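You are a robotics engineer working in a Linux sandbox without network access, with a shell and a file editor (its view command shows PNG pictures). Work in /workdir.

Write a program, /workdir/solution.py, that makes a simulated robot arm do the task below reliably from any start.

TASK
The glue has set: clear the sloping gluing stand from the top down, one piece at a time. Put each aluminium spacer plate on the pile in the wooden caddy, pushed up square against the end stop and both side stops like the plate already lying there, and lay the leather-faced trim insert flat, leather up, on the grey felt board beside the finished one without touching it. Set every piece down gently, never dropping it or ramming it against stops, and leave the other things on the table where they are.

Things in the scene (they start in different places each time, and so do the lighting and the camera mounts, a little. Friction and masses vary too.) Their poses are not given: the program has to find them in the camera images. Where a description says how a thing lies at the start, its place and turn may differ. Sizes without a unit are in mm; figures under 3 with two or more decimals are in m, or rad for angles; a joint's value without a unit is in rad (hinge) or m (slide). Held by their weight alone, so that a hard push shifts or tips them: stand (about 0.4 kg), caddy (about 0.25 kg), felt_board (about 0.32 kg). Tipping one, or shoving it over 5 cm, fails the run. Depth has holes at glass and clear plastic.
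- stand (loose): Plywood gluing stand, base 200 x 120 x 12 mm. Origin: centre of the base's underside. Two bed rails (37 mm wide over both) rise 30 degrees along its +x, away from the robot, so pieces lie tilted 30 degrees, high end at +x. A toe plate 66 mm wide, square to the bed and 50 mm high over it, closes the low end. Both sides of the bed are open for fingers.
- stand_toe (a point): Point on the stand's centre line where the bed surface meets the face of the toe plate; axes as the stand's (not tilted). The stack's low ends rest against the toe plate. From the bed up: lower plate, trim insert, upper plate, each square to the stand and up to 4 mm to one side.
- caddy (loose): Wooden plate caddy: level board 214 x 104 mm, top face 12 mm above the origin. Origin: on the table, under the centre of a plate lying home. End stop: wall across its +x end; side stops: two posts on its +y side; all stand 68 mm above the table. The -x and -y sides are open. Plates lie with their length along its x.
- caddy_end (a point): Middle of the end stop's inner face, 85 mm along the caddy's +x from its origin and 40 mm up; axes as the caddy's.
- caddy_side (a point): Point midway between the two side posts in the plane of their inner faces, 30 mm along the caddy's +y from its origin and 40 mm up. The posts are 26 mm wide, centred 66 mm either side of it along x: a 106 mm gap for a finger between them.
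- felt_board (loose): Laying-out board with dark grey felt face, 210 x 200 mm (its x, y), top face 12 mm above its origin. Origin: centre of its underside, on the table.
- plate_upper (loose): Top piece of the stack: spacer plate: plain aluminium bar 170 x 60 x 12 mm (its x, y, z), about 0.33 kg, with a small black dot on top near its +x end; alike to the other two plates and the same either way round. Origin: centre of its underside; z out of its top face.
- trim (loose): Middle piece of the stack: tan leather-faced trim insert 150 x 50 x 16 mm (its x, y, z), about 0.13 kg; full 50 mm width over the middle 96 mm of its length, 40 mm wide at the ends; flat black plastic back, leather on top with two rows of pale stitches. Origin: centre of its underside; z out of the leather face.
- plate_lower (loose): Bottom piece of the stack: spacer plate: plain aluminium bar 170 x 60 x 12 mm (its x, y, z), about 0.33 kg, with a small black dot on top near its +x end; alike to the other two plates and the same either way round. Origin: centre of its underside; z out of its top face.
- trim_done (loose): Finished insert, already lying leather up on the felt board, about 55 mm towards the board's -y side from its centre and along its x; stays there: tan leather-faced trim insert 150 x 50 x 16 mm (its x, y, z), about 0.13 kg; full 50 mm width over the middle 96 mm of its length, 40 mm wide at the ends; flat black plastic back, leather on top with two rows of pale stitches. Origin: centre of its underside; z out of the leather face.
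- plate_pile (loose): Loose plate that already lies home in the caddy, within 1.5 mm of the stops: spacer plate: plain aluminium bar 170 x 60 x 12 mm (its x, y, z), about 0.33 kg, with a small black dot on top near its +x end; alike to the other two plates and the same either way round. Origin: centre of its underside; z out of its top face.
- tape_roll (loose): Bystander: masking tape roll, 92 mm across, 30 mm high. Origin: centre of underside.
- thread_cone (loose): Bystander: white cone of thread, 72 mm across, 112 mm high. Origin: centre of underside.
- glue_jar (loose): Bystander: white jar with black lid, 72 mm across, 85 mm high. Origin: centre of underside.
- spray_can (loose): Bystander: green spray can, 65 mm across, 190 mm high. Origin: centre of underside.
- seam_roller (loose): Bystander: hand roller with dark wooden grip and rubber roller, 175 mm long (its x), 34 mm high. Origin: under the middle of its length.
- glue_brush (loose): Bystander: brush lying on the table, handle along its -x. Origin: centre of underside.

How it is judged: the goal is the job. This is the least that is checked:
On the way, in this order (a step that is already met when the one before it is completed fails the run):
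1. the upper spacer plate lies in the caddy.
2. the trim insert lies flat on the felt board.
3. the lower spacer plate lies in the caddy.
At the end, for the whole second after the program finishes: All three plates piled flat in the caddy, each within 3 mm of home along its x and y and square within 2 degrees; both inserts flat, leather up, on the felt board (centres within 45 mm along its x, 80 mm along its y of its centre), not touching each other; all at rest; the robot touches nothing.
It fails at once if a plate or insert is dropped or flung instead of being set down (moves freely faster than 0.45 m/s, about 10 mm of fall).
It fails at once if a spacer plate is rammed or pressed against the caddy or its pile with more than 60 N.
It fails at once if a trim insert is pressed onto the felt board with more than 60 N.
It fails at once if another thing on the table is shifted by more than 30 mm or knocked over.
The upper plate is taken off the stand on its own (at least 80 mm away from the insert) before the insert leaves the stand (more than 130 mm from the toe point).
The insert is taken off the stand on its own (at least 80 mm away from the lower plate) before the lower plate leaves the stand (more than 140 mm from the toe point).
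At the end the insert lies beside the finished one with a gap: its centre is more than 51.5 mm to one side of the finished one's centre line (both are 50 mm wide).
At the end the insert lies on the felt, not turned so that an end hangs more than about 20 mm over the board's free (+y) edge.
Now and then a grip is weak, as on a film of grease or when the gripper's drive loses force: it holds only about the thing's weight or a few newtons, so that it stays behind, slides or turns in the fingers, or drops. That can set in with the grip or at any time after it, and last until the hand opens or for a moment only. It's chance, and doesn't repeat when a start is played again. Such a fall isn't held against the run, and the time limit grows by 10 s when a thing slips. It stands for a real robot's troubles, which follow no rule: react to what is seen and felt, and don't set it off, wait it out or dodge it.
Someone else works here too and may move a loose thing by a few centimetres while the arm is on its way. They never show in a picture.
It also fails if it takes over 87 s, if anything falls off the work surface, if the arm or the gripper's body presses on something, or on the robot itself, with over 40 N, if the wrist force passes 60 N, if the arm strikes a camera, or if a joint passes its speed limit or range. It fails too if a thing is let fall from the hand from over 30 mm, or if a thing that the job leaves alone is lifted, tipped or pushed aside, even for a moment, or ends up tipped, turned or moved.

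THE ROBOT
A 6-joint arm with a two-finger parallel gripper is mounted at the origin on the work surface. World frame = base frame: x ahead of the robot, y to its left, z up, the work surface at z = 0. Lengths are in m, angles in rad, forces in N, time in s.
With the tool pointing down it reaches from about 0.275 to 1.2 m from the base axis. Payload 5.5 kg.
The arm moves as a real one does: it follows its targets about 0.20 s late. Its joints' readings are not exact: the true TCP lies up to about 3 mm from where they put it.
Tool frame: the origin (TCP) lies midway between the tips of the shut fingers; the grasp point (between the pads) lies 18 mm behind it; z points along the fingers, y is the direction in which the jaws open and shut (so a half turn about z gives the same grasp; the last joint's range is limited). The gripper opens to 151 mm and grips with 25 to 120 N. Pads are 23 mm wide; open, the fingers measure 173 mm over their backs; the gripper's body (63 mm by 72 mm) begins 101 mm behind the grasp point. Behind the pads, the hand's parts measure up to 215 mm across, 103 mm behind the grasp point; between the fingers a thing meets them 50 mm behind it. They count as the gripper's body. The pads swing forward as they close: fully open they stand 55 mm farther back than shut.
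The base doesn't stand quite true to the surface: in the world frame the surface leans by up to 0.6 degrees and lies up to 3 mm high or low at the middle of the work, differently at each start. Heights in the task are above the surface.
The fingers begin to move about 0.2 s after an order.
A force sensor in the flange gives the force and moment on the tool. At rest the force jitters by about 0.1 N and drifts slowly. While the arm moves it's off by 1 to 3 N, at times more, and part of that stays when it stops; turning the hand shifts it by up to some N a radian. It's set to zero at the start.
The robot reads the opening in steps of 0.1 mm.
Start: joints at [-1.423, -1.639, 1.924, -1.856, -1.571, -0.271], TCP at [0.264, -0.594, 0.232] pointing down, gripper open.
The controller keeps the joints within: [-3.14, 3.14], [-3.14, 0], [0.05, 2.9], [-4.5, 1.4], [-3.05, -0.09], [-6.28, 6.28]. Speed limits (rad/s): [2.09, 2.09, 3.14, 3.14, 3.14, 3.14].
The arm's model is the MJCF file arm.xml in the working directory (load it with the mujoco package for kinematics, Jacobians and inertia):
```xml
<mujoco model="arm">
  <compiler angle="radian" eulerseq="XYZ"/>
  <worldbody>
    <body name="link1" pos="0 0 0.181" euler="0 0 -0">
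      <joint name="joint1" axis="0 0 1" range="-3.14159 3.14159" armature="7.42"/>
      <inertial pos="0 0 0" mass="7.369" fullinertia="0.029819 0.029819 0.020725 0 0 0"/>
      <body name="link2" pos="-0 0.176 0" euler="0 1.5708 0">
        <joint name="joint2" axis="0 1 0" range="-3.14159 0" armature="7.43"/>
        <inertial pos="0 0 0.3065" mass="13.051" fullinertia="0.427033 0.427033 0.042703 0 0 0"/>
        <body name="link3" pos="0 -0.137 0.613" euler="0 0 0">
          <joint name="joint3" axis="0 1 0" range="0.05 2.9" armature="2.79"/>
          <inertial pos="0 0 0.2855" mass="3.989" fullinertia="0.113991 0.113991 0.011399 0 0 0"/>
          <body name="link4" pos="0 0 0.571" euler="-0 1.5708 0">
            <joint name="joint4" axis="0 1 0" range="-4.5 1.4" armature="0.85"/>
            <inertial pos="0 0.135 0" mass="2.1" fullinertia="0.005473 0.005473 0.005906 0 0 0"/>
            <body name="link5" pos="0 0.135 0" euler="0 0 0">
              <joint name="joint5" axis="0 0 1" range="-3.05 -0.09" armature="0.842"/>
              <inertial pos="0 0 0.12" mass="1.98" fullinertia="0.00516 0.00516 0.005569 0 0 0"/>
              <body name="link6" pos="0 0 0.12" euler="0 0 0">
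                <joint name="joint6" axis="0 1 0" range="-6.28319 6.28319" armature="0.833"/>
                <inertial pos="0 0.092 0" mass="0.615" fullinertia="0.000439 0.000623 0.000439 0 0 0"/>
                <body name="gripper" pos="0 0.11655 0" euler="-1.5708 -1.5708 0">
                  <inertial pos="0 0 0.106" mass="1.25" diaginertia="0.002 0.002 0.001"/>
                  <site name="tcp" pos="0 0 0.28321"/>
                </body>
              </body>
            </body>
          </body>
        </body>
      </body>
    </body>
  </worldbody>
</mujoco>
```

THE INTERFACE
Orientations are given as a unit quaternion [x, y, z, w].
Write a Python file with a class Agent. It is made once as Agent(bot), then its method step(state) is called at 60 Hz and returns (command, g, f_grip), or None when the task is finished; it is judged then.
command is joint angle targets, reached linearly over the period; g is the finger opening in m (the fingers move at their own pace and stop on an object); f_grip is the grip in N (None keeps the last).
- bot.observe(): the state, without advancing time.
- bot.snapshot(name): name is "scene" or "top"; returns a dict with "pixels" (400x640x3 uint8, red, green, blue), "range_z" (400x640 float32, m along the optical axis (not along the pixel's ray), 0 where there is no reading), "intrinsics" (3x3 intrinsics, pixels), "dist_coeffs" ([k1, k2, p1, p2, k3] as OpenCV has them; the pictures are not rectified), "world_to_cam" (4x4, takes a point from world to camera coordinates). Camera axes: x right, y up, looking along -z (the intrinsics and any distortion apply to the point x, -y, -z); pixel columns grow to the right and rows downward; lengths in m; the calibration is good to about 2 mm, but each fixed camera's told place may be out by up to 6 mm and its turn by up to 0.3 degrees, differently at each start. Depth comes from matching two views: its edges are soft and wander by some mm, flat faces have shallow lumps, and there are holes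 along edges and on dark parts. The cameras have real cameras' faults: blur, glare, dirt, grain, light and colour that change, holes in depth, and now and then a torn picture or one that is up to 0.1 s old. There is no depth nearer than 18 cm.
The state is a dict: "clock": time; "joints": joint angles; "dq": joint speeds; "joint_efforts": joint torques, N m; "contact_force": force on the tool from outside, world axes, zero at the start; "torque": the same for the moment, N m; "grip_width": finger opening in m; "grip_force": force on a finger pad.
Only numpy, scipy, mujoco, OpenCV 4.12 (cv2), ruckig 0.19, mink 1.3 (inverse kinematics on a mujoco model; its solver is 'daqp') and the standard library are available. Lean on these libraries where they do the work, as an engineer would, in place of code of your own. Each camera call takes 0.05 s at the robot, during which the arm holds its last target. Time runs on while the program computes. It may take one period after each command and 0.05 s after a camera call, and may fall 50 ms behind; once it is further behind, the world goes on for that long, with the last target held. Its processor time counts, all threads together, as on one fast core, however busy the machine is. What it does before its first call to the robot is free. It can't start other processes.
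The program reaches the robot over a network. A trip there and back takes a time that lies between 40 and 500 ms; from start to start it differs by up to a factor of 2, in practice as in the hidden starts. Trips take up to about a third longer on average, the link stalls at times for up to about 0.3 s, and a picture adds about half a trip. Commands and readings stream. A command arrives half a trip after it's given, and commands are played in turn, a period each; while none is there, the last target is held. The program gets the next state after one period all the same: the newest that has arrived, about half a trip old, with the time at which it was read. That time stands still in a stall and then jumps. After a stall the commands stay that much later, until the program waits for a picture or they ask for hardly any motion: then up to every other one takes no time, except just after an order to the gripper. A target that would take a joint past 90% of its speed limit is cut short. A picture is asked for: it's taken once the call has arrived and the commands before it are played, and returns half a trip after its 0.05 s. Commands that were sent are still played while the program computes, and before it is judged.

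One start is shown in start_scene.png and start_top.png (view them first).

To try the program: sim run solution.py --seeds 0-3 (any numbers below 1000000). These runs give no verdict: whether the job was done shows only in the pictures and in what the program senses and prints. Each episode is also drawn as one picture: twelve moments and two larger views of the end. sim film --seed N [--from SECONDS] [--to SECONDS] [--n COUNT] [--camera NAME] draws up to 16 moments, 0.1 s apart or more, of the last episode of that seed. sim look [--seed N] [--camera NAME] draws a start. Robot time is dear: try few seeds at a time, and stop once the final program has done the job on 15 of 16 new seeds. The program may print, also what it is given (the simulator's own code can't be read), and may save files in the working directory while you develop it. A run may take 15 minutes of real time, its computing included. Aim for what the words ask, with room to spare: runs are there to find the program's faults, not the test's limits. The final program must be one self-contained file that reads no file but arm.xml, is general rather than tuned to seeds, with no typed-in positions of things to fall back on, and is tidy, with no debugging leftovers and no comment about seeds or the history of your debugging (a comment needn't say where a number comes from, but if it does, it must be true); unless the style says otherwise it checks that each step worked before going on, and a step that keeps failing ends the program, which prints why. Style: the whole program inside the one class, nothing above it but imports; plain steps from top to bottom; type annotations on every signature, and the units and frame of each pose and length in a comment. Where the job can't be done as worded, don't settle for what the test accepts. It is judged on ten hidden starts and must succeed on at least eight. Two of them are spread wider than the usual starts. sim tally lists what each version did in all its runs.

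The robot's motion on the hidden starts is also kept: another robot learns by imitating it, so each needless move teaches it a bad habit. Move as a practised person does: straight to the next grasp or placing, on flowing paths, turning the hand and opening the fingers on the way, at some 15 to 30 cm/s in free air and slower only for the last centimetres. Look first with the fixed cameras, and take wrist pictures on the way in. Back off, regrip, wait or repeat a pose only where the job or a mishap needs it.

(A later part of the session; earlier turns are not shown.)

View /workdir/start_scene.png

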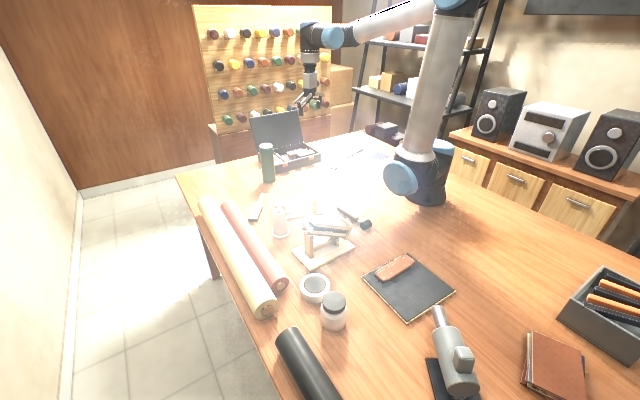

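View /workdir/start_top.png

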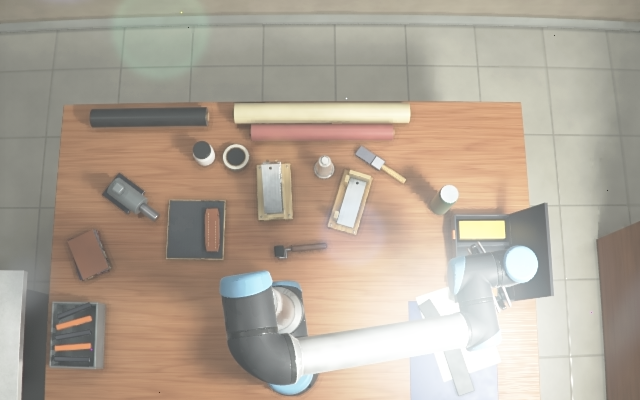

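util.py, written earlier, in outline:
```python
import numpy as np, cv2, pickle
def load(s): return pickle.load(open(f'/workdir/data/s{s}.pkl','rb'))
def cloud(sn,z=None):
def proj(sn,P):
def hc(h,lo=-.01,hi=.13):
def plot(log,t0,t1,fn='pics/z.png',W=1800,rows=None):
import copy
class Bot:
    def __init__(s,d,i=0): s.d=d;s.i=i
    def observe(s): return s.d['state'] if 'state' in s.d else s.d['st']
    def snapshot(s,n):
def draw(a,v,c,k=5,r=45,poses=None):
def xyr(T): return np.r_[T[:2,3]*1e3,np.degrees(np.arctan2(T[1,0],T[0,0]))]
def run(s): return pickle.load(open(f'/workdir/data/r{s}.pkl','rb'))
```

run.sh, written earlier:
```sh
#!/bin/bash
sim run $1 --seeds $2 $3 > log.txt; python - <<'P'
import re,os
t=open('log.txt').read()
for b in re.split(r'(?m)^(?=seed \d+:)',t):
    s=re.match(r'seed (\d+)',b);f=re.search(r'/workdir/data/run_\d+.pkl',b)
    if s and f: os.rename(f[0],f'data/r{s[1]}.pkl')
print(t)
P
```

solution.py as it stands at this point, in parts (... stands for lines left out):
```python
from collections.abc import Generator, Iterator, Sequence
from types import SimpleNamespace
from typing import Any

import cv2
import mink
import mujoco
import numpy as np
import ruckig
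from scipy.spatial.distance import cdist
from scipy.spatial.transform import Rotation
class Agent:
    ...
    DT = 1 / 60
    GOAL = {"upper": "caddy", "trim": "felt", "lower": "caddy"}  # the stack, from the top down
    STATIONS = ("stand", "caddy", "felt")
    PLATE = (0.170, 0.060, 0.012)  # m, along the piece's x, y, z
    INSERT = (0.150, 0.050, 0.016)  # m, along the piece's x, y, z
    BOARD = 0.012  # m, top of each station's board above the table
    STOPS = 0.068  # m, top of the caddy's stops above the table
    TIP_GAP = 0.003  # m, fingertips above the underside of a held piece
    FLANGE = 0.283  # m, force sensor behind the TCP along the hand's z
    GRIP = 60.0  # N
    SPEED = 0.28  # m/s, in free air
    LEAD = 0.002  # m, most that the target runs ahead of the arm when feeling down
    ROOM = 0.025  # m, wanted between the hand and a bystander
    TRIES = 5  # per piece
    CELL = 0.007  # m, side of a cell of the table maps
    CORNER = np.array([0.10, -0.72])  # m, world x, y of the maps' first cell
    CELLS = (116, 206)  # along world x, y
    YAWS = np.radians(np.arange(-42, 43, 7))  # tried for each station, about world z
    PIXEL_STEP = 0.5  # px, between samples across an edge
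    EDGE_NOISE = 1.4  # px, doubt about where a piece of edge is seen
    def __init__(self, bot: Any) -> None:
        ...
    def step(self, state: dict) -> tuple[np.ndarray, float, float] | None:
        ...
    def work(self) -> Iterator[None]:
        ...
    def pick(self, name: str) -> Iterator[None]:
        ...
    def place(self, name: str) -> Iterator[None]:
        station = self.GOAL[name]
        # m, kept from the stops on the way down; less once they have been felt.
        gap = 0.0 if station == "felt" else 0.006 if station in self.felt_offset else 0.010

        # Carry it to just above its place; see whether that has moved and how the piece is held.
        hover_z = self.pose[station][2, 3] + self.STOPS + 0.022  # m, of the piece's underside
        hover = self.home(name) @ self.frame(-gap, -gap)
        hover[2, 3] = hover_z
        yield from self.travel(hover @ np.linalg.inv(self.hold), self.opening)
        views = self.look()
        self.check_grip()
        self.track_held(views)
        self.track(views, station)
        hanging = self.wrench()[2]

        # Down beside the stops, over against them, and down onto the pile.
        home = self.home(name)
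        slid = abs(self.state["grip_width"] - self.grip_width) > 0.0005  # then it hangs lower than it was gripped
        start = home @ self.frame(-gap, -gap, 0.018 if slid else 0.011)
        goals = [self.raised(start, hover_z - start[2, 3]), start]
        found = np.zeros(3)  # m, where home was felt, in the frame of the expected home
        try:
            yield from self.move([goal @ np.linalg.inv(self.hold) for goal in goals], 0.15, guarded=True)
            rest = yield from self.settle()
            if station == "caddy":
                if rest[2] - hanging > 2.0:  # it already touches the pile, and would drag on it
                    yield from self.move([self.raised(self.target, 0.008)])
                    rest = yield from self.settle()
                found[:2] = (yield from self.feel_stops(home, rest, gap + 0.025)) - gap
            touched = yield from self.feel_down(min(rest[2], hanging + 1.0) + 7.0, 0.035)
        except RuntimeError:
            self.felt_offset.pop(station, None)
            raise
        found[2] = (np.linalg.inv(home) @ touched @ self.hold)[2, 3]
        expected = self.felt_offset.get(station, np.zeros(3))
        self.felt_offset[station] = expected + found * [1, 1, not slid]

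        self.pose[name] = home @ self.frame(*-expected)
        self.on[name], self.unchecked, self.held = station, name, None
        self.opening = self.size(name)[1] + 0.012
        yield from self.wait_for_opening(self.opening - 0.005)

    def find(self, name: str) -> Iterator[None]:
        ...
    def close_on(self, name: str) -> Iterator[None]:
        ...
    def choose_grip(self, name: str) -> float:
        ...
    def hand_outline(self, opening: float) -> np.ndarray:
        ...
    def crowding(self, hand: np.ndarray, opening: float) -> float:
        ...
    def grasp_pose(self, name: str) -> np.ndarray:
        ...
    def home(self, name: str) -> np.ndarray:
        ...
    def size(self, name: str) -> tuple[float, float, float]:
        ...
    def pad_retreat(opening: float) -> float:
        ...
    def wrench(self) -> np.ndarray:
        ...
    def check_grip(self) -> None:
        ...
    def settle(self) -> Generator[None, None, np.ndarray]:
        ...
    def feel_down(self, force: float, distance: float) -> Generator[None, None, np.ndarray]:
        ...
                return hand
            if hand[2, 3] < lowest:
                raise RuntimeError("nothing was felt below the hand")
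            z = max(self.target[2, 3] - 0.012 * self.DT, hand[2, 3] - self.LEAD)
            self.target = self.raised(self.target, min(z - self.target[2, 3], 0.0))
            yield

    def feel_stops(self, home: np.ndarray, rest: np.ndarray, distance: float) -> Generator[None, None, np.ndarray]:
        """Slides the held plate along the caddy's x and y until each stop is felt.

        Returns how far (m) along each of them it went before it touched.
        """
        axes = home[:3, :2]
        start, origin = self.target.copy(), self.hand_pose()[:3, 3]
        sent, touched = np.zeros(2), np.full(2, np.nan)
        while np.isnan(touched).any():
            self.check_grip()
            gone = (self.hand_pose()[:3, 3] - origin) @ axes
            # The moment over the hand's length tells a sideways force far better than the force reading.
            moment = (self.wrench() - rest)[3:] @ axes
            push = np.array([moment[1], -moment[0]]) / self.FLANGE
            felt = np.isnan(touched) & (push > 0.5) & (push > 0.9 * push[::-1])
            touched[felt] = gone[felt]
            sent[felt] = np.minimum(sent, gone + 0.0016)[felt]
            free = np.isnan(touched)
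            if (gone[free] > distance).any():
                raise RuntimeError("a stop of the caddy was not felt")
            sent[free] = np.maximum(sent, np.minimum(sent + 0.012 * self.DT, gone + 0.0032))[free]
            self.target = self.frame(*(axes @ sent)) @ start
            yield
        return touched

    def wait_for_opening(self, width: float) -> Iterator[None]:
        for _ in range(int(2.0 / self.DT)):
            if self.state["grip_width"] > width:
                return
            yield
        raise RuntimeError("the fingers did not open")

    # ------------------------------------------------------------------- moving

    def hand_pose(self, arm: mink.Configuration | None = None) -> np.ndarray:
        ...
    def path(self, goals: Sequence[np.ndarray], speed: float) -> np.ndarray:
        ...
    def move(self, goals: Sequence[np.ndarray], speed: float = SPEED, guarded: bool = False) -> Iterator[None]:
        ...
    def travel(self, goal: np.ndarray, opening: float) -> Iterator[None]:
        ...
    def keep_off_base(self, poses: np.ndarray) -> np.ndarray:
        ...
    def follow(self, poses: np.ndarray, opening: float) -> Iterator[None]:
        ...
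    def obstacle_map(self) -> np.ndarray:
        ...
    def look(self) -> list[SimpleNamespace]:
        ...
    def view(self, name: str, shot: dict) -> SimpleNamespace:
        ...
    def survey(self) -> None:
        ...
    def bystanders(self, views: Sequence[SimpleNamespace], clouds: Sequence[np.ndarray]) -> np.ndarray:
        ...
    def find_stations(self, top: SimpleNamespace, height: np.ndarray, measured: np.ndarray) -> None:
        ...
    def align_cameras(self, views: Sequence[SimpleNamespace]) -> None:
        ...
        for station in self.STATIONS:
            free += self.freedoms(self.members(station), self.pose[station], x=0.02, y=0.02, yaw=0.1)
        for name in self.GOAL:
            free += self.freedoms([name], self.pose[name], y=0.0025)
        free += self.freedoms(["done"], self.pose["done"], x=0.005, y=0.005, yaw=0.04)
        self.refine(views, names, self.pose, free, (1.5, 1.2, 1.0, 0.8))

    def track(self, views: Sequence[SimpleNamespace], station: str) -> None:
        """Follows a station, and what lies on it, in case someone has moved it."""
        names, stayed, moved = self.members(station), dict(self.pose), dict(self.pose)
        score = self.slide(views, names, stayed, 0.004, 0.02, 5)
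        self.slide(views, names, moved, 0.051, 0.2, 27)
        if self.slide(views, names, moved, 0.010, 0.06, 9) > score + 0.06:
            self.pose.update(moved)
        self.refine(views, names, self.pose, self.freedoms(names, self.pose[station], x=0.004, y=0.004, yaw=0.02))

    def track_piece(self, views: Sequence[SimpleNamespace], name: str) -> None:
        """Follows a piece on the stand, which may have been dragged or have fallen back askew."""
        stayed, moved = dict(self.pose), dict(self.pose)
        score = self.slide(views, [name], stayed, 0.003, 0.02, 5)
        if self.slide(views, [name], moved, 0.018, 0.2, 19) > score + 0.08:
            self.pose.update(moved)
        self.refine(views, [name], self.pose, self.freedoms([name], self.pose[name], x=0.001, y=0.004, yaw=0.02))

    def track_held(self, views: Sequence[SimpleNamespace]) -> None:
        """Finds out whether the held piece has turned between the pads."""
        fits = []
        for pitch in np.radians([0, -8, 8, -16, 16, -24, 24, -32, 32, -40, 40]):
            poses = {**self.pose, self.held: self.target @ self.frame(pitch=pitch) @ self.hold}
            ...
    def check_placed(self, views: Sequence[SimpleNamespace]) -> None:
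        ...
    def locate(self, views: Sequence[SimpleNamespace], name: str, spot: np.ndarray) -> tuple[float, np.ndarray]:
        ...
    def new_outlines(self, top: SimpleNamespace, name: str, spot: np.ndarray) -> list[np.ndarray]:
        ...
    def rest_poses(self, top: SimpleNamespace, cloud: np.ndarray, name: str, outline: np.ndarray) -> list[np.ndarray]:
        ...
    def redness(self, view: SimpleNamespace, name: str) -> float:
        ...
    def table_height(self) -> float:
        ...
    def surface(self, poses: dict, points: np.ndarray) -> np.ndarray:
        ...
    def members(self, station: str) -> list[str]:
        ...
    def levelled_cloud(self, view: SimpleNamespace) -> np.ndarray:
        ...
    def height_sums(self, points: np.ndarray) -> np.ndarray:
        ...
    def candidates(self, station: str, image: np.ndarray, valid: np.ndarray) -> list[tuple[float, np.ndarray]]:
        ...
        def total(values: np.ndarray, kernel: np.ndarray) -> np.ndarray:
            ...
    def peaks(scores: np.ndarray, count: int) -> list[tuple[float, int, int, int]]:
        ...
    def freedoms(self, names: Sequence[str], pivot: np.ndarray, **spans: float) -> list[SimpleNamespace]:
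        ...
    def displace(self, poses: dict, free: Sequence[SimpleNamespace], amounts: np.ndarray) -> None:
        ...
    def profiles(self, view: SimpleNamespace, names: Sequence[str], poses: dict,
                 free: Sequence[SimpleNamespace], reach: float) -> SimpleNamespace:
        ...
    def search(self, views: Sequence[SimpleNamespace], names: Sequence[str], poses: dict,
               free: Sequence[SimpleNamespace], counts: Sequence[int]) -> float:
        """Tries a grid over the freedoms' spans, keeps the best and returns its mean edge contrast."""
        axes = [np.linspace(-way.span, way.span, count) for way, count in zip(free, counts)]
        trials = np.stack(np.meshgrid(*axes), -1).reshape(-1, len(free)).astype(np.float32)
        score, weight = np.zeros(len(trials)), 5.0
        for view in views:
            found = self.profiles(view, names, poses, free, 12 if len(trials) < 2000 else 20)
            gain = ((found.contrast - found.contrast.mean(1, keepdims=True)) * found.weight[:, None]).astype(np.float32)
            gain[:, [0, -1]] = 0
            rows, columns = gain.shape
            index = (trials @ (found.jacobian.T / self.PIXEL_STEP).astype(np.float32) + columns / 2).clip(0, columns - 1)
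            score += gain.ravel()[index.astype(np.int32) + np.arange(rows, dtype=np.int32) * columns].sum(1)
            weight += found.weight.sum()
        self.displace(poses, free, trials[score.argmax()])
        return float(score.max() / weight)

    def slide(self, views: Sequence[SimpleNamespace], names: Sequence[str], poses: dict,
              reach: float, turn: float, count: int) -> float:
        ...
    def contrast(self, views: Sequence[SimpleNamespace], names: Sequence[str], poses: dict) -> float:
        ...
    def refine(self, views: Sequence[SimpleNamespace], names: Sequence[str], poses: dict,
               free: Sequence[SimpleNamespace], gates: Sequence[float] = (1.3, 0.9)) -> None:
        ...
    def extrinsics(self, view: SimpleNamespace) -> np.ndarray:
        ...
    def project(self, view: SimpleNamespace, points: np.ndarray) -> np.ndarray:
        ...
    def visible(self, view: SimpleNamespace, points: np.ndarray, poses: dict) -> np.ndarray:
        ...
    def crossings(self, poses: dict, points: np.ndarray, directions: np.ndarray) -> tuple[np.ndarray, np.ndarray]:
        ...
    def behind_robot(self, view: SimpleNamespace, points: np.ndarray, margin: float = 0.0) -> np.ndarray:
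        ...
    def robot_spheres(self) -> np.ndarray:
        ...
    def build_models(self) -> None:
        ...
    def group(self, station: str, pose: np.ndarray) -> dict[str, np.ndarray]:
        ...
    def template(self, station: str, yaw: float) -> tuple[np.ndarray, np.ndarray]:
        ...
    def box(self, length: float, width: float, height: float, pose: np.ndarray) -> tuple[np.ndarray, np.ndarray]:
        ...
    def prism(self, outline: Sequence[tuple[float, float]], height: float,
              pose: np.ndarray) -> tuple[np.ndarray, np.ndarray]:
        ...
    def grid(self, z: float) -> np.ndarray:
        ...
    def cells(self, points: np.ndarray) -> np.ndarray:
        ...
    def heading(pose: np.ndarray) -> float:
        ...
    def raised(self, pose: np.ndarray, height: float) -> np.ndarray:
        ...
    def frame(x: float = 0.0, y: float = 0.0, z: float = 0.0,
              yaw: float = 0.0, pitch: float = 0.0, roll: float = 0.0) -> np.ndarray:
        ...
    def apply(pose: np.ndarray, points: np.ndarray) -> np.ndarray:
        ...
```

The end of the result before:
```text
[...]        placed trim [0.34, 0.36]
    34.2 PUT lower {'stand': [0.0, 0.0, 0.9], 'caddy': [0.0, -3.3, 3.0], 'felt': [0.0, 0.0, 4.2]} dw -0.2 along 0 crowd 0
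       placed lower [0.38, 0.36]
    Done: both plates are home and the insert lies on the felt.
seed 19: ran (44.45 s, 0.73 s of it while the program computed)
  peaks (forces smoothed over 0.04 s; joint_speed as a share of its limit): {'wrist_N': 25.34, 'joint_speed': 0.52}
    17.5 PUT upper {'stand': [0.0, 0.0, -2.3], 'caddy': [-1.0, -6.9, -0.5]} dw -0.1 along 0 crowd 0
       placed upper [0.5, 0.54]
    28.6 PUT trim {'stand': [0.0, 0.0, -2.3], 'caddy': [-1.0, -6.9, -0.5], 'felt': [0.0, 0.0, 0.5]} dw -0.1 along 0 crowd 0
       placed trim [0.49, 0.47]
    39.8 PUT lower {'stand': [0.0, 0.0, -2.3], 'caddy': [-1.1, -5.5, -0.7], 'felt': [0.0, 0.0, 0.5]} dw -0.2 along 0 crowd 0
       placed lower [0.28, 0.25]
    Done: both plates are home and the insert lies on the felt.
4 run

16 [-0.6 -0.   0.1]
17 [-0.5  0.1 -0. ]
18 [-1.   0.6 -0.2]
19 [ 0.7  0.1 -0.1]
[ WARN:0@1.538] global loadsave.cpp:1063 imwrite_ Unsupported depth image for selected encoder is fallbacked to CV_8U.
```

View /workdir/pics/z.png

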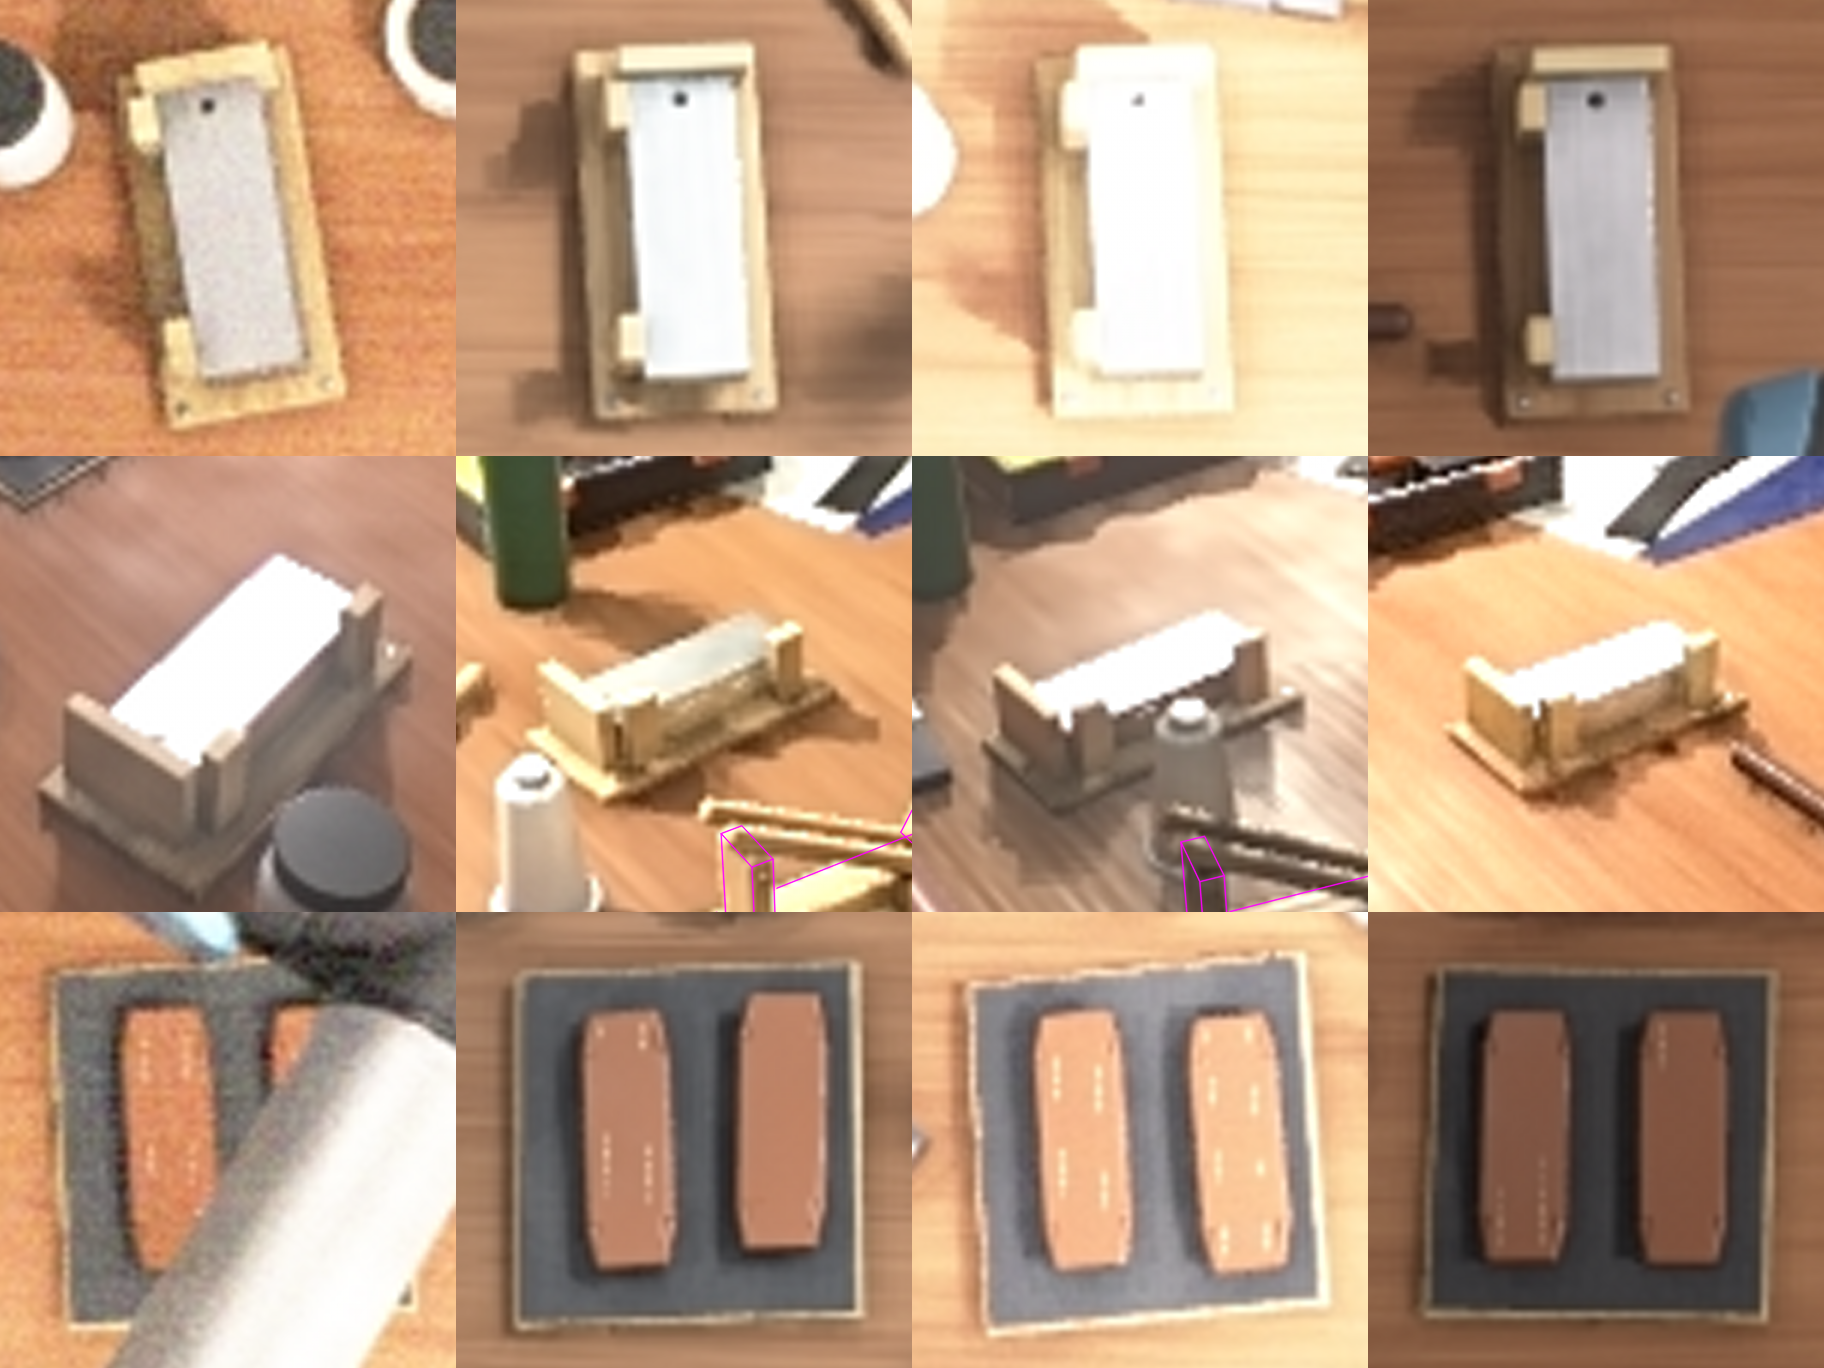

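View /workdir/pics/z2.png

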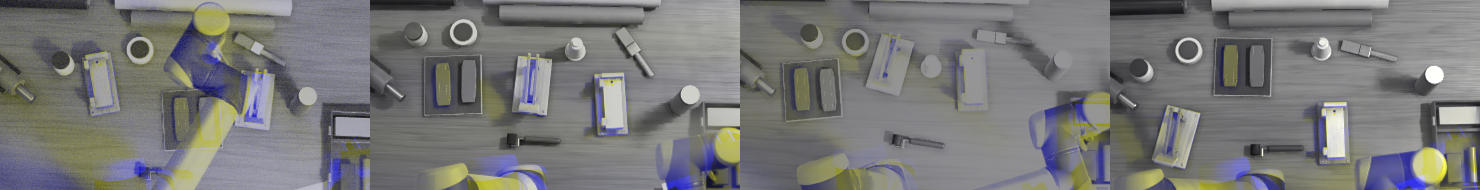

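```bash
cd /workdir; cat > t5.py <<'E'
from util import *;from solution import Agent
from multiprocessing import Pool
import glob,re,time
np.set_printoptions(precision=1,suppress=True,linewidth=200)
def one(s):
    rng=np.random.default_rng(s);out=[]
    for k,sn in enumerate(run(s)['snaps'][1:7]):
        st=Agent.GOAL[sn['held']] if sn['held'] else 'stand'
        a,vs=restore(Agent,sn);a.track(vs,st);ref=dict(a.pose)
        for _ in range(8):
            r=rng.uniform(.012,.05);t=rng.uniform(0,6.3);y=rng.uniform(-.2,.2)
            M=ref[st]@a.frame(r*np.cos(t),r*np.sin(t),yaw=y)@np.linalg.inv(ref[st]);a.pose=dict(ref)
            for n in a.members(st): a.pose[n]=M@ref[n]
            t0=time.time();a.track(vs,st);e=xyr(np.linalg.inv(ref[st])@a.pose[st]);out.append((s,k,st,e,time.time()-t0))
    return out
S=sorted(int(re.findall(r'r(\d+)',f)[0]) for f in glob.glob('data/r*.pkl'))[1:]
R=sum(Pool(4).map(one,S),[])
for st in Agent.STATIONS:
    E=np.array([r[3] for r in R if r[2]==st]);bad=(abs(E)>[4,4,2]).any(1);print(st,len(E),'bad',bad.mean().round(3),E[~bad].std(0),np.mean([r[4] for r in R if r[2]==st]).round(3))
from collections import Counter
print(Counter((r[0],r[1],r[2]) for r in R if (abs(r[3])>[4,4,2]).any()).most_common(12))
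E
export OPENBLAS_NUM_THREADS=1; python t5.py
```

```text
stand 456 bad 0.004 [0.1 0.1 0.3] 0.041
caddy 264 bad 0.117 [0.3 0.8 0.5] 0.033
felt 144 bad 0.035 [0.3 0.3 0.5] 0.023
[((11, 5, 'caddy'), 8), ((12, 1, 'caddy'), 4), ((3, 5, 'caddy'), 3), ((11, 1, 'caddy'), 3), ((8, 5, 'caddy'), 2), ((3, 2, 'stand'), 1), ((3, 3, 'felt'), 1), ((5, 1, 'caddy'), 1), ((5, 2, 'stand'), 1), ((5, 3, 'felt'), 1), ((6, 1, 'caddy'), 1), ((9, 1, 'caddy'), 1)]
```

```bash
cd /workdir; python - <<'E'
s=open('solution.py').read()
def between(a,b,new):
    global s
    i=s.index(a);j=s.index(b,i);s=s[:i]+new+s[j:]
between("    def track(","    def track_piece(",'''    def track(self, views: Sequence[SimpleNamespace], station: str) -> None:
        """Follows a station, and what lies on it, in case someone has moved it."""
        names, best = self.members(station), dict(self.pose)
        score = self.slide(views, names, best, 0.004, 0.02, 5)
        if score < 0.27:
            score += 0.04  # it has more likely stayed
            for offset in itertools.product((0.0, -0.032, 0.032), (0.0, -0.032, 0.032), (-0.1, 0.1)):
                poses = dict(self.pose)
                self.displace(poses, self.freedoms(names, poses[station], x=0, y=0, yaw=0), np.array(offset))
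                if self.slide(views, names, poses, 0.020, 0.11, 15) > 0.75 * score:
                    moved = self.slide(views, names, poses, 0.004, 0.04, 5)
                    if moved > score:
                        score, best = moved, poses
        self.pose = best
        self.refine(views, names, self.pose, self.freedoms(names, self.pose[station], x=0.004, y=0.004, yaw=0.02))

''')
s=s.replace("from collections.abc","import itertools\nfrom collections.abc")
s=s.replace("found = self.profiles(view, names, poses, free, 12 if len(trials) < 2000 else 20)","found = self.profiles(view, names, poses, free, 12)")
s=s.replace("else 0.006 if station in self.felt_offset else 0.010","else 0.007 if station in self.felt_offset else 0.013")
open('solution.py','w').write(s)
E
sed -i 's/t0=time.time();a.track(vs,st);/s0=a.slide(vs,a.members(st),dict(a.pose),.004,.02,5);t0=time.time();a.track(vs,st);/; s/time.time()-t0))/time.time()-t0,s0,a.contrast(vs,a.members(st),a.pose)))/' t5.py
cat >> t5.py <<'E'
print('stay score when moved',np.percentile([r[5] for r in R],[50,90,99,100])*100)
for r in R:
    if (abs(r[3])>[4,4,2]).any():print(r[:4],round(r[5],2),round(r[6],2))
E
export OPENBLAS_NUM_THREADS=1; python t5.py
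```

```text
stand 456 bad 0.0 [0.1 0.1 0.2] 0.187
caddy 264 bad 0.053 [0.3 0.8 0.5] 0.155
felt 144 bad 0.0 [0.2 0.3 0.4] 0.113
[((3, 5, 'caddy'), 6), ((18, 5, 'caddy'), 3), ((11, 1, 'caddy'), 2), ((19, 5, 'caddy'), 2), ((14, 1, 'caddy'), 1)]
stay score when moved [ 4.9 11.  17.7 20.2]
(3, 5, 'caddy', array([-0.6,  2.3, -3.1])) 0.03 0.25
(3, 5, 'caddy', array([-0.5,  2.5, -2.9])) 0.05 0.25
(3, 5, 'caddy', array([-0.4,  2.8, -2.8])) 0.05 0.26
(3, 5, 'caddy', array([-0.3,  2.8, -2.6])) 0.05 0.26
(3, 5, 'caddy', array([-0.5,  2.9, -2.6])) 0.06 0.26
(3, 5, 'caddy', array([-0. ,  2.6, -2.1])) 0.04 0.26
(11, 1, 'caddy', array([0.9, 1.4, 2.2])) 0.01 0.26
(11, 1, 'caddy', array([0.8, 1.5, 2.1])) 0.09 0.26
(14, 1, 'caddy', array([-1.1,  2.6, -2.6])) 0.04 0.22
(18, 5, 'caddy', array([-1.2, -1.7, -2. ])) 0.01 0.22
(18, 5, 'caddy', array([-1.4, -2.1, -2.3])) 0.02 0.22
(18, 5, 'caddy', array([-1.2, -1.7, -2.3])) 0.07 0.21
(19, 5, 'caddy', array([-0.8,  0.8, -2. ])) 0.06 0.26
(19, 5, 'caddy', array([-1. ,  0.9, -2. ])) 0.03 0.26
```

```bash
cd /workdir; python - <<'E'
from util import *;from solution import Agent
np.set_printoptions(precision=0,suppress=True,linewidth=220)
for s in list(range(9,20)):
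    d=run(s);L=d['log']
    for i in range(1,len(L)):
        if L[i]['tag']=='feel_stops' and L[i-1]['tag']!='feel_stops':
            m0=np.mean([l['torque'] for l in L[i-3:i+1]],0);M=np.array([(l['torque']-m0)@l['A'][:3,:3] for l in L[i:i+170]]);F=np.c_[M[:,1],-M[:,0]]/.283
            k=np.argmax((F[:,1]>.5)&(F[:,1]>.9*F[:,0]));kx=np.argmax((F[:,0]>.5)&(F[:,0]>.9*F[:,1]));j=slice(k,k+24,3)
            print(s,'x-y',kx-k,'arm',M[j,2]/F[j,1]*1e3,'Fy',F[j,1]*10,'Fx',F[j,0]*10)
    mx=0
    for sn in d['snaps'][1:8]:
        for st in (['caddy'] if sn['held'] in('upper','lower') else ['felt'] if sn['held'] else Agent.STATIONS):
            a,vs=restore(Agent,sn);T=a.pose[st];a.track(vs,st);e=abs(xyr(np.linalg.inv(T)@a.pose[st])).max()
            if e>6:print('JUMP',s,st,e,sn['held'])
E
```

```text
9 x-y 31 arm [-53. -52. -50. -45. -48. -47. -43. -12.] Fy [18. 14. 14. 14. 14. 14. 14. 19.] Fx [3. 4. 4. 4. 5. 4. 5. 5.]
9 x-y -12 arm [-1. -6. -5. -5. -7. -8. -3. -6.] Fy [32. 31. 30. 26. 29. 30. 31. 31.] Fx [14.  6.  3.  3.  3.  4.  6. 12.]
10 x-y -16 arm [-12.  -5. -12.  -9. -14. -12. -13.  -7.] Fy [18. 17. 17. 16. 14. 16. 16. 15.] Fx [11.  7.  4.  3.  3.  5. 10. 12.]
10 x-y 17 arm [-69. -52. -14. -12. -11. -11. -17. -13.] Fy [12. 22. 30. 31. 29. 28. 18.  9.] Fx [ 2.  5.  7.  8.  8.  7. 28. 31.]
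11 x-y 0 arm [ 2.  1. -4. -4.  3.  2.  4. -6.] Fy [13. 11. 12. 11. 11. 12. 11. 10.] Fx [13. 11. 13. 12. 12. 12. 13. 14.]
11 x-y -6 arm [-3. -3. -9. -9. -8. -5. -4. -4.] Fy [16. 19. 21. 21. 22. 21. 20. 19.] Fx [16. 12.  8.  8.  8. 13. 17. 18.]
12 x-y 18 arm [-42. -54. -53.  -5. -10. -11. -35.  13.] Fy [19. 12. 12. 14. 16. 16.  7.  2.] Fx [ 4.  3.  3.  4.  4.  4. 26. 18.]
12 x-y -20 arm [12.  1.  4. -0.  2.  1.  2. 10.] Fy [23. 24. 24. 24. 21. 22. 23. 19.] Fx [14.  8.  4.  2.  1.  2.  7. 11.]
13 x-y 17 arm [-49. -56.  -9. -11.  -6.  -4.  -1.  24.] Fy [22. 14. 19. 17. 19. 18.  4.  2.] Fx [ 5.  3.  5.  5.  5.  5. 21. 21.]
13 x-y 5 arm [-53. -13.   4.   4.  23.  14.  12.   2.] Fy [18. 32. 26. 15.  9. 11. 14. 15.] Fx [ 5.  7. 24. 27. 28. 28. 29. 29.]
14 x-y 23 arm [-122.  -17.  -19.  -17.  -13.  -17.  -12.  -15.] Fy [ 5. 21. 21. 18. 20. 20. 20. 19.] Fx [1. 6. 6. 6. 5. 6. 5. 6.]
14 x-y -7 arm [ -7.  -9. -12. -11. -12. -14. -17. -14.] Fy [23. 31. 31. 30. 32. 27. 24. 23.] Fx [21. 14.  9.  8. 10. 18. 20. 22.]
15 x-y 47 arm [-46.  -5.  -8.  -9. -14. -11. -16.  -8.] Fy [23. 24. 20. 17. 19. 20. 20. 20.] Fx [7. 7. 5. 6. 6. 6. 6. 6.]
15 x-y -8 arm [-0.  0. -9. -8. -6. -8. -3. -4.] Fy [20. 28. 31. 26. 30. 31. 27. 25.] Fx [22. 15.  8.  5.  6.  6. 18. 20.]
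16 x-y -12 arm [-41. -11.  -6.  -1. -11. -10.  -5.  -5.] Fy [13. 18. 18. 17. 18. 18. 17. 16.] Fx [4. 2. 1. 4. 6. 6. 5. 4.]
16 x-y 2 arm [-50. -12.  -5.  -9.   0.  -4.   6.  15.] Fy [29. 22. 18. 10. 12. 14. 13. 12.] Fx [ 7. 22. 23. 21. 26. 26. 23. 20.]
17 x-y 7 arm [ -12.   -9.  -12.  -10. -144.    8. -100.  254.] Fy [27. 16. 13.  4.  1. -1. -0. -0.] Fx [ 6.  3.  7. 15. 16. 13. 14. 16.]
17 x-y -6 arm [ -8.  -3.  -2.  -8. -12.   2.   9.   5.] Fy [14. 20. 22. 19. 20. 18. 17. 17.] Fx [14.  9.  4.  7. 12. 12. 10.  7.]
18 x-y 29 arm [-72. -46.  -1. -10.  -7. -20. -32. -25.] Fy [13. 16. 23. 17. 20. 13.  8.  6.] Fx [3. 4. 6. 5. 5. 3. 1. 1.]
18 x-y -17 arm [ -8.  -9. -10.  -8. -13.  -6.  -8.  -1.] Fy [34. 34. 35. 35. 34. 38. 40. 43.] Fx [ 0. -1. -1. -2. -2.  8. 13. 14.]
19 x-y 34 arm [51. 59. 65. 82. 69. 55. 59. 59.] Fy [15. 12. 12.  9. 11.  9.  9.  9.] Fx [6. 3. 3. 3. 4. 2. 2. 2.]
19 x-y -8 arm [29. -6. -4. -5. -3. -8. -5. 11.] Fy [19. 26. 29. 24. 29. 21. 18. 18.] Fx [21. 10.  3.  1.  7.  6.  4.  2.]
```

```bash
cd /workdir; python - <<'E'
s=open('solution.py').read()
def rep(a,b):
    global s
    assert s.count(a)==1,(s.count(a),a);s=s.replace(a,b)
def between(a,b,new):
    global s
    i=s.index(a);j=s.index(b,i);s=s[:i]+new+s[j:]
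between("    def feel_stops(","    def wait_for_opening(",'''    def feel_stops(self, home: np.ndarray, rest: np.ndarray, distance: float) -> Generator[None, None, np.ndarray]:
        """Slides the held plate along the caddy's x and y until the end stop and both posts are felt.

        Returns how far (m) along each axis it had gone by then.
        """
        axes = home[:3, :2]
        start, origin = self.target.copy(), self.hand_pose()[:3, 3]
        sent, touched, first_post = np.zeros(2), np.full(2, np.nan), np.inf
        while np.isnan(touched).any():
            self.check_grip()
            gone = (self.hand_pose()[:3, 3] - origin) @ axes
            # The moment over the hand's length tells a sideways force far better than the force reading.
            moment = (self.wrench() - rest)[3:] @ home[:3, :3]
            push = np.array([moment[1], -moment[0]]) / self.FLANGE
            felt = np.isnan(touched) & (push > 0.5) & (push > 0.9 * push[::-1])  # more than mere rubbing
            if felt[1]:
                # One post alone twists the hand; going on turns the light caddy square to the plate.
                first_post = min(first_post, gone[1])
                felt[1] = abs(moment[2] / push[1] + self.hold[0, 3]) < 0.03 or gone[1] > first_post + 0.007
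            touched[felt] = gone[felt]
            sent[felt] = np.minimum(sent, gone + 0.0014)[felt]
            free = np.isnan(touched)
            if (gone[free] > distance).any():
                raise RuntimeError("a stop of the caddy was not felt")
            sent[free] = np.maximum(sent, np.minimum(sent + 0.012 * self.DT, gone + 0.0032))[free]
            self.target = self.frame(*(axes @ sent)) @ start
            yield
        return touched

''')
rep("if score < 0.27:","if score < 0.24:")
open('solution.py','w').write(s)
E
cat > mishap.py <<'E'

_Dev=Agent;FINAL=False
class Agent(_Dev):
    did=set()
    def choose_grip(s,n):
        w=super().choose_grip(n)
        if n=='lower' and 'tilt' not in s.did:
            s.true_hold=s.hold;s.rng2=np.random.default_rng();p=s.rng2.choice([-.25,.25,-.12,.12]);print('CROOKED',p);s.hold=s.frame(pitch=p)@s.hold
        return w
    def place(s,n):
        if n=='lower' and 'tilt' not in s.did: s.did.add('tilt');s.hold=s.true_hold;s.grip_width+=.001
        if n!='lower' and n not in s.did:
            s.did.add(n);rng=np.random.default_rng()
            for _ in range(500):
                f=rng.uniform(.3,1);xy=(1-f)*s.pose['stand'][:2,3]+f*s.home(n)[:2,3]+rng.normal(0,.03,2)
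                T=s.frame(*xy,0,rng.uniform(-.7,.7));pts=s.apply(T,np.array([(x,y,0) for x in np.linspace(-.095,.095,15) for y in np.linspace(-.055,.055,9)]))
                others={k:v for k,v in s.pose.items() if k!=n};z=s.surface(others,pts).max()
                if z<.033 and cdist(pts[:,:2],s.clutter[:,:2]).min()>.04 and xy[0]<.56 and np.linalg.norm(xy-s.pose['stand'][:2,3])>.15: break
            T[2,3]=z;print('LEFT',n,T[:3,3].round(3),round(np.degrees(s.heading(T)),1))
            yield from s.travel(s.raised(T,.08)@np.linalg.inv(s.hold),s.opening)
            yield from s.move([s.raised(T,.012)@np.linalg.inv(s.hold)]);r=yield from s.settle()
            yield from s.feel_down(r[2]+6,.05);s.held=None;s.opening=s.size(n)[1]+.012
            yield from s.wait_for_opening(s.opening-.005);yield from s.move([s.raised(s.target,.12)])
            s.on[n]='lost';s.pose[n]=s.frame(*rng.normal(0,.03,2),.12)@T;raise RuntimeError('staged')
        yield from super().place(n)
E
cat solution.py dev_tail.py mishap.py > mis.py; ./run.sh mis.py 20-23 | grep -v -e 'data/run_' -e printed: -e drawn -e track -e '  piece' | sed 's/{.*}//'
```

```text
seed 20: ran (68.1 s, 1.48 s of it while the program computed)
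  peaks (forces smoothed over 0.04 s; joint_speed as a share of its limit): 
    LEFT upper [ 0.473 -0.263 -0.   ] 7.0
    Trouble with the upper piece: staged
    15.8 LOCATE upper [ 0.433 -0.273] 0.64 [ 0.474 -0.268 -0.   ] [7.7 0.  0. ]
    28.4 PUT upper  dw -0.3 along 0 crowd 0
       placed upper [0.5, 0.51]
    LEFT trim [0.536 0.1   0.026] 9.5
    Trouble with the trim piece: staged
    43.0 LOCATE trim [0.552 0.067] 0.64 [0.535 0.092 0.   ] [9.4 0.  0. ]
    53.9 PUT trim  dw -0.2 along -22 crowd 0
    CROOKED -0.12
       placed trim [0.39, 0.41]
    HOLD [[ 0.995  0.    -0.104 -0.   ]
     [ 0.     1.     0.     0.   ]
     [ 0.104  0.     0.995  0.003]
     [ 0.     0.     0.     1.   ]]
    65.4 PUT lower  dw -1.2 along 0 crowd 0
       placed lower [0.35, 0.35]
    Done: both plates are home and the insert lies on the felt.
seed 21: stopped at 23.47 s: the force at the wrist passed 60 N (23.47 s, 0.79 s of it while the program computed)
  peaks (forces smoothed over 0.04 s; joint_speed as a share of its limit): 
    LEFT upper [ 0.465 -0.083  0.025] -6.1
    Trouble with the upper piece: staged
    14.2 LOCATE upper [ 0.437 -0.065] 0.76 [ 0.467 -0.096 -0.002] [-14.4   0.    0. ]
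    Trouble with the upper piece: something is in the way
seed 22: stopped at 22.55 s: the force at the wrist passed 60 N (22.55 s, 0.92 s of it while the program computed)
  peaks (forces smoothed over 0.04 s; joint_speed as a share of its limit): 
    LEFT upper [ 0.545 -0.014  0.023] 39.9
    Trouble with the upper piece: staged
    16.6 LOCATE upper [ 0.581 -0.053] 0.77 [ 0.563 -0.068 -0.003] [9.5 0.  0. ]
seed 23: ran (66.49 s, 1.27 s of it while the program computed)
  peaks (forces smoothed over 0.04 s; joint_speed as a share of its limit): 
    LEFT upper [0.465 0.212 0.011] 11.0
    Trouble with the upper piece: staged
    17.4 LOCATE upper [0.442 0.236] 0.82 [ 0.465  0.211 -0.001] [10.9  0.   0. ]
    29.5 PUT upper  dw -0.2 along 0 crowd 0
       placed upper [0.5, 0.5]
    LEFT trim [ 0.457 -0.137  0.027] 15.3
    Trouble with the trim piece: staged
    43.1 LOCATE trim [ 0.45  -0.179] 0.7 [ 0.455 -0.137  0.012] [15.7  0.   0. ]
    53.1 PUT trim  dw -0.2 along 0 crowd 0
    CROOKED -0.12
       placed trim [0.41, 0.41]
    HOLD [[ 0.995  0.    -0.104 -0.   ]
     [ 0.     1.     0.     0.   ]
     [ 0.104  0.     0.995  0.003]
     [ 0.     0.     0.     1.   ]]
    63.9 PUT lower  dw -1.2 along 0 crowd 0
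       placed lower [0.42, 0.42]
    Done: both plates are home and the insert lies on the felt.
4 run
```

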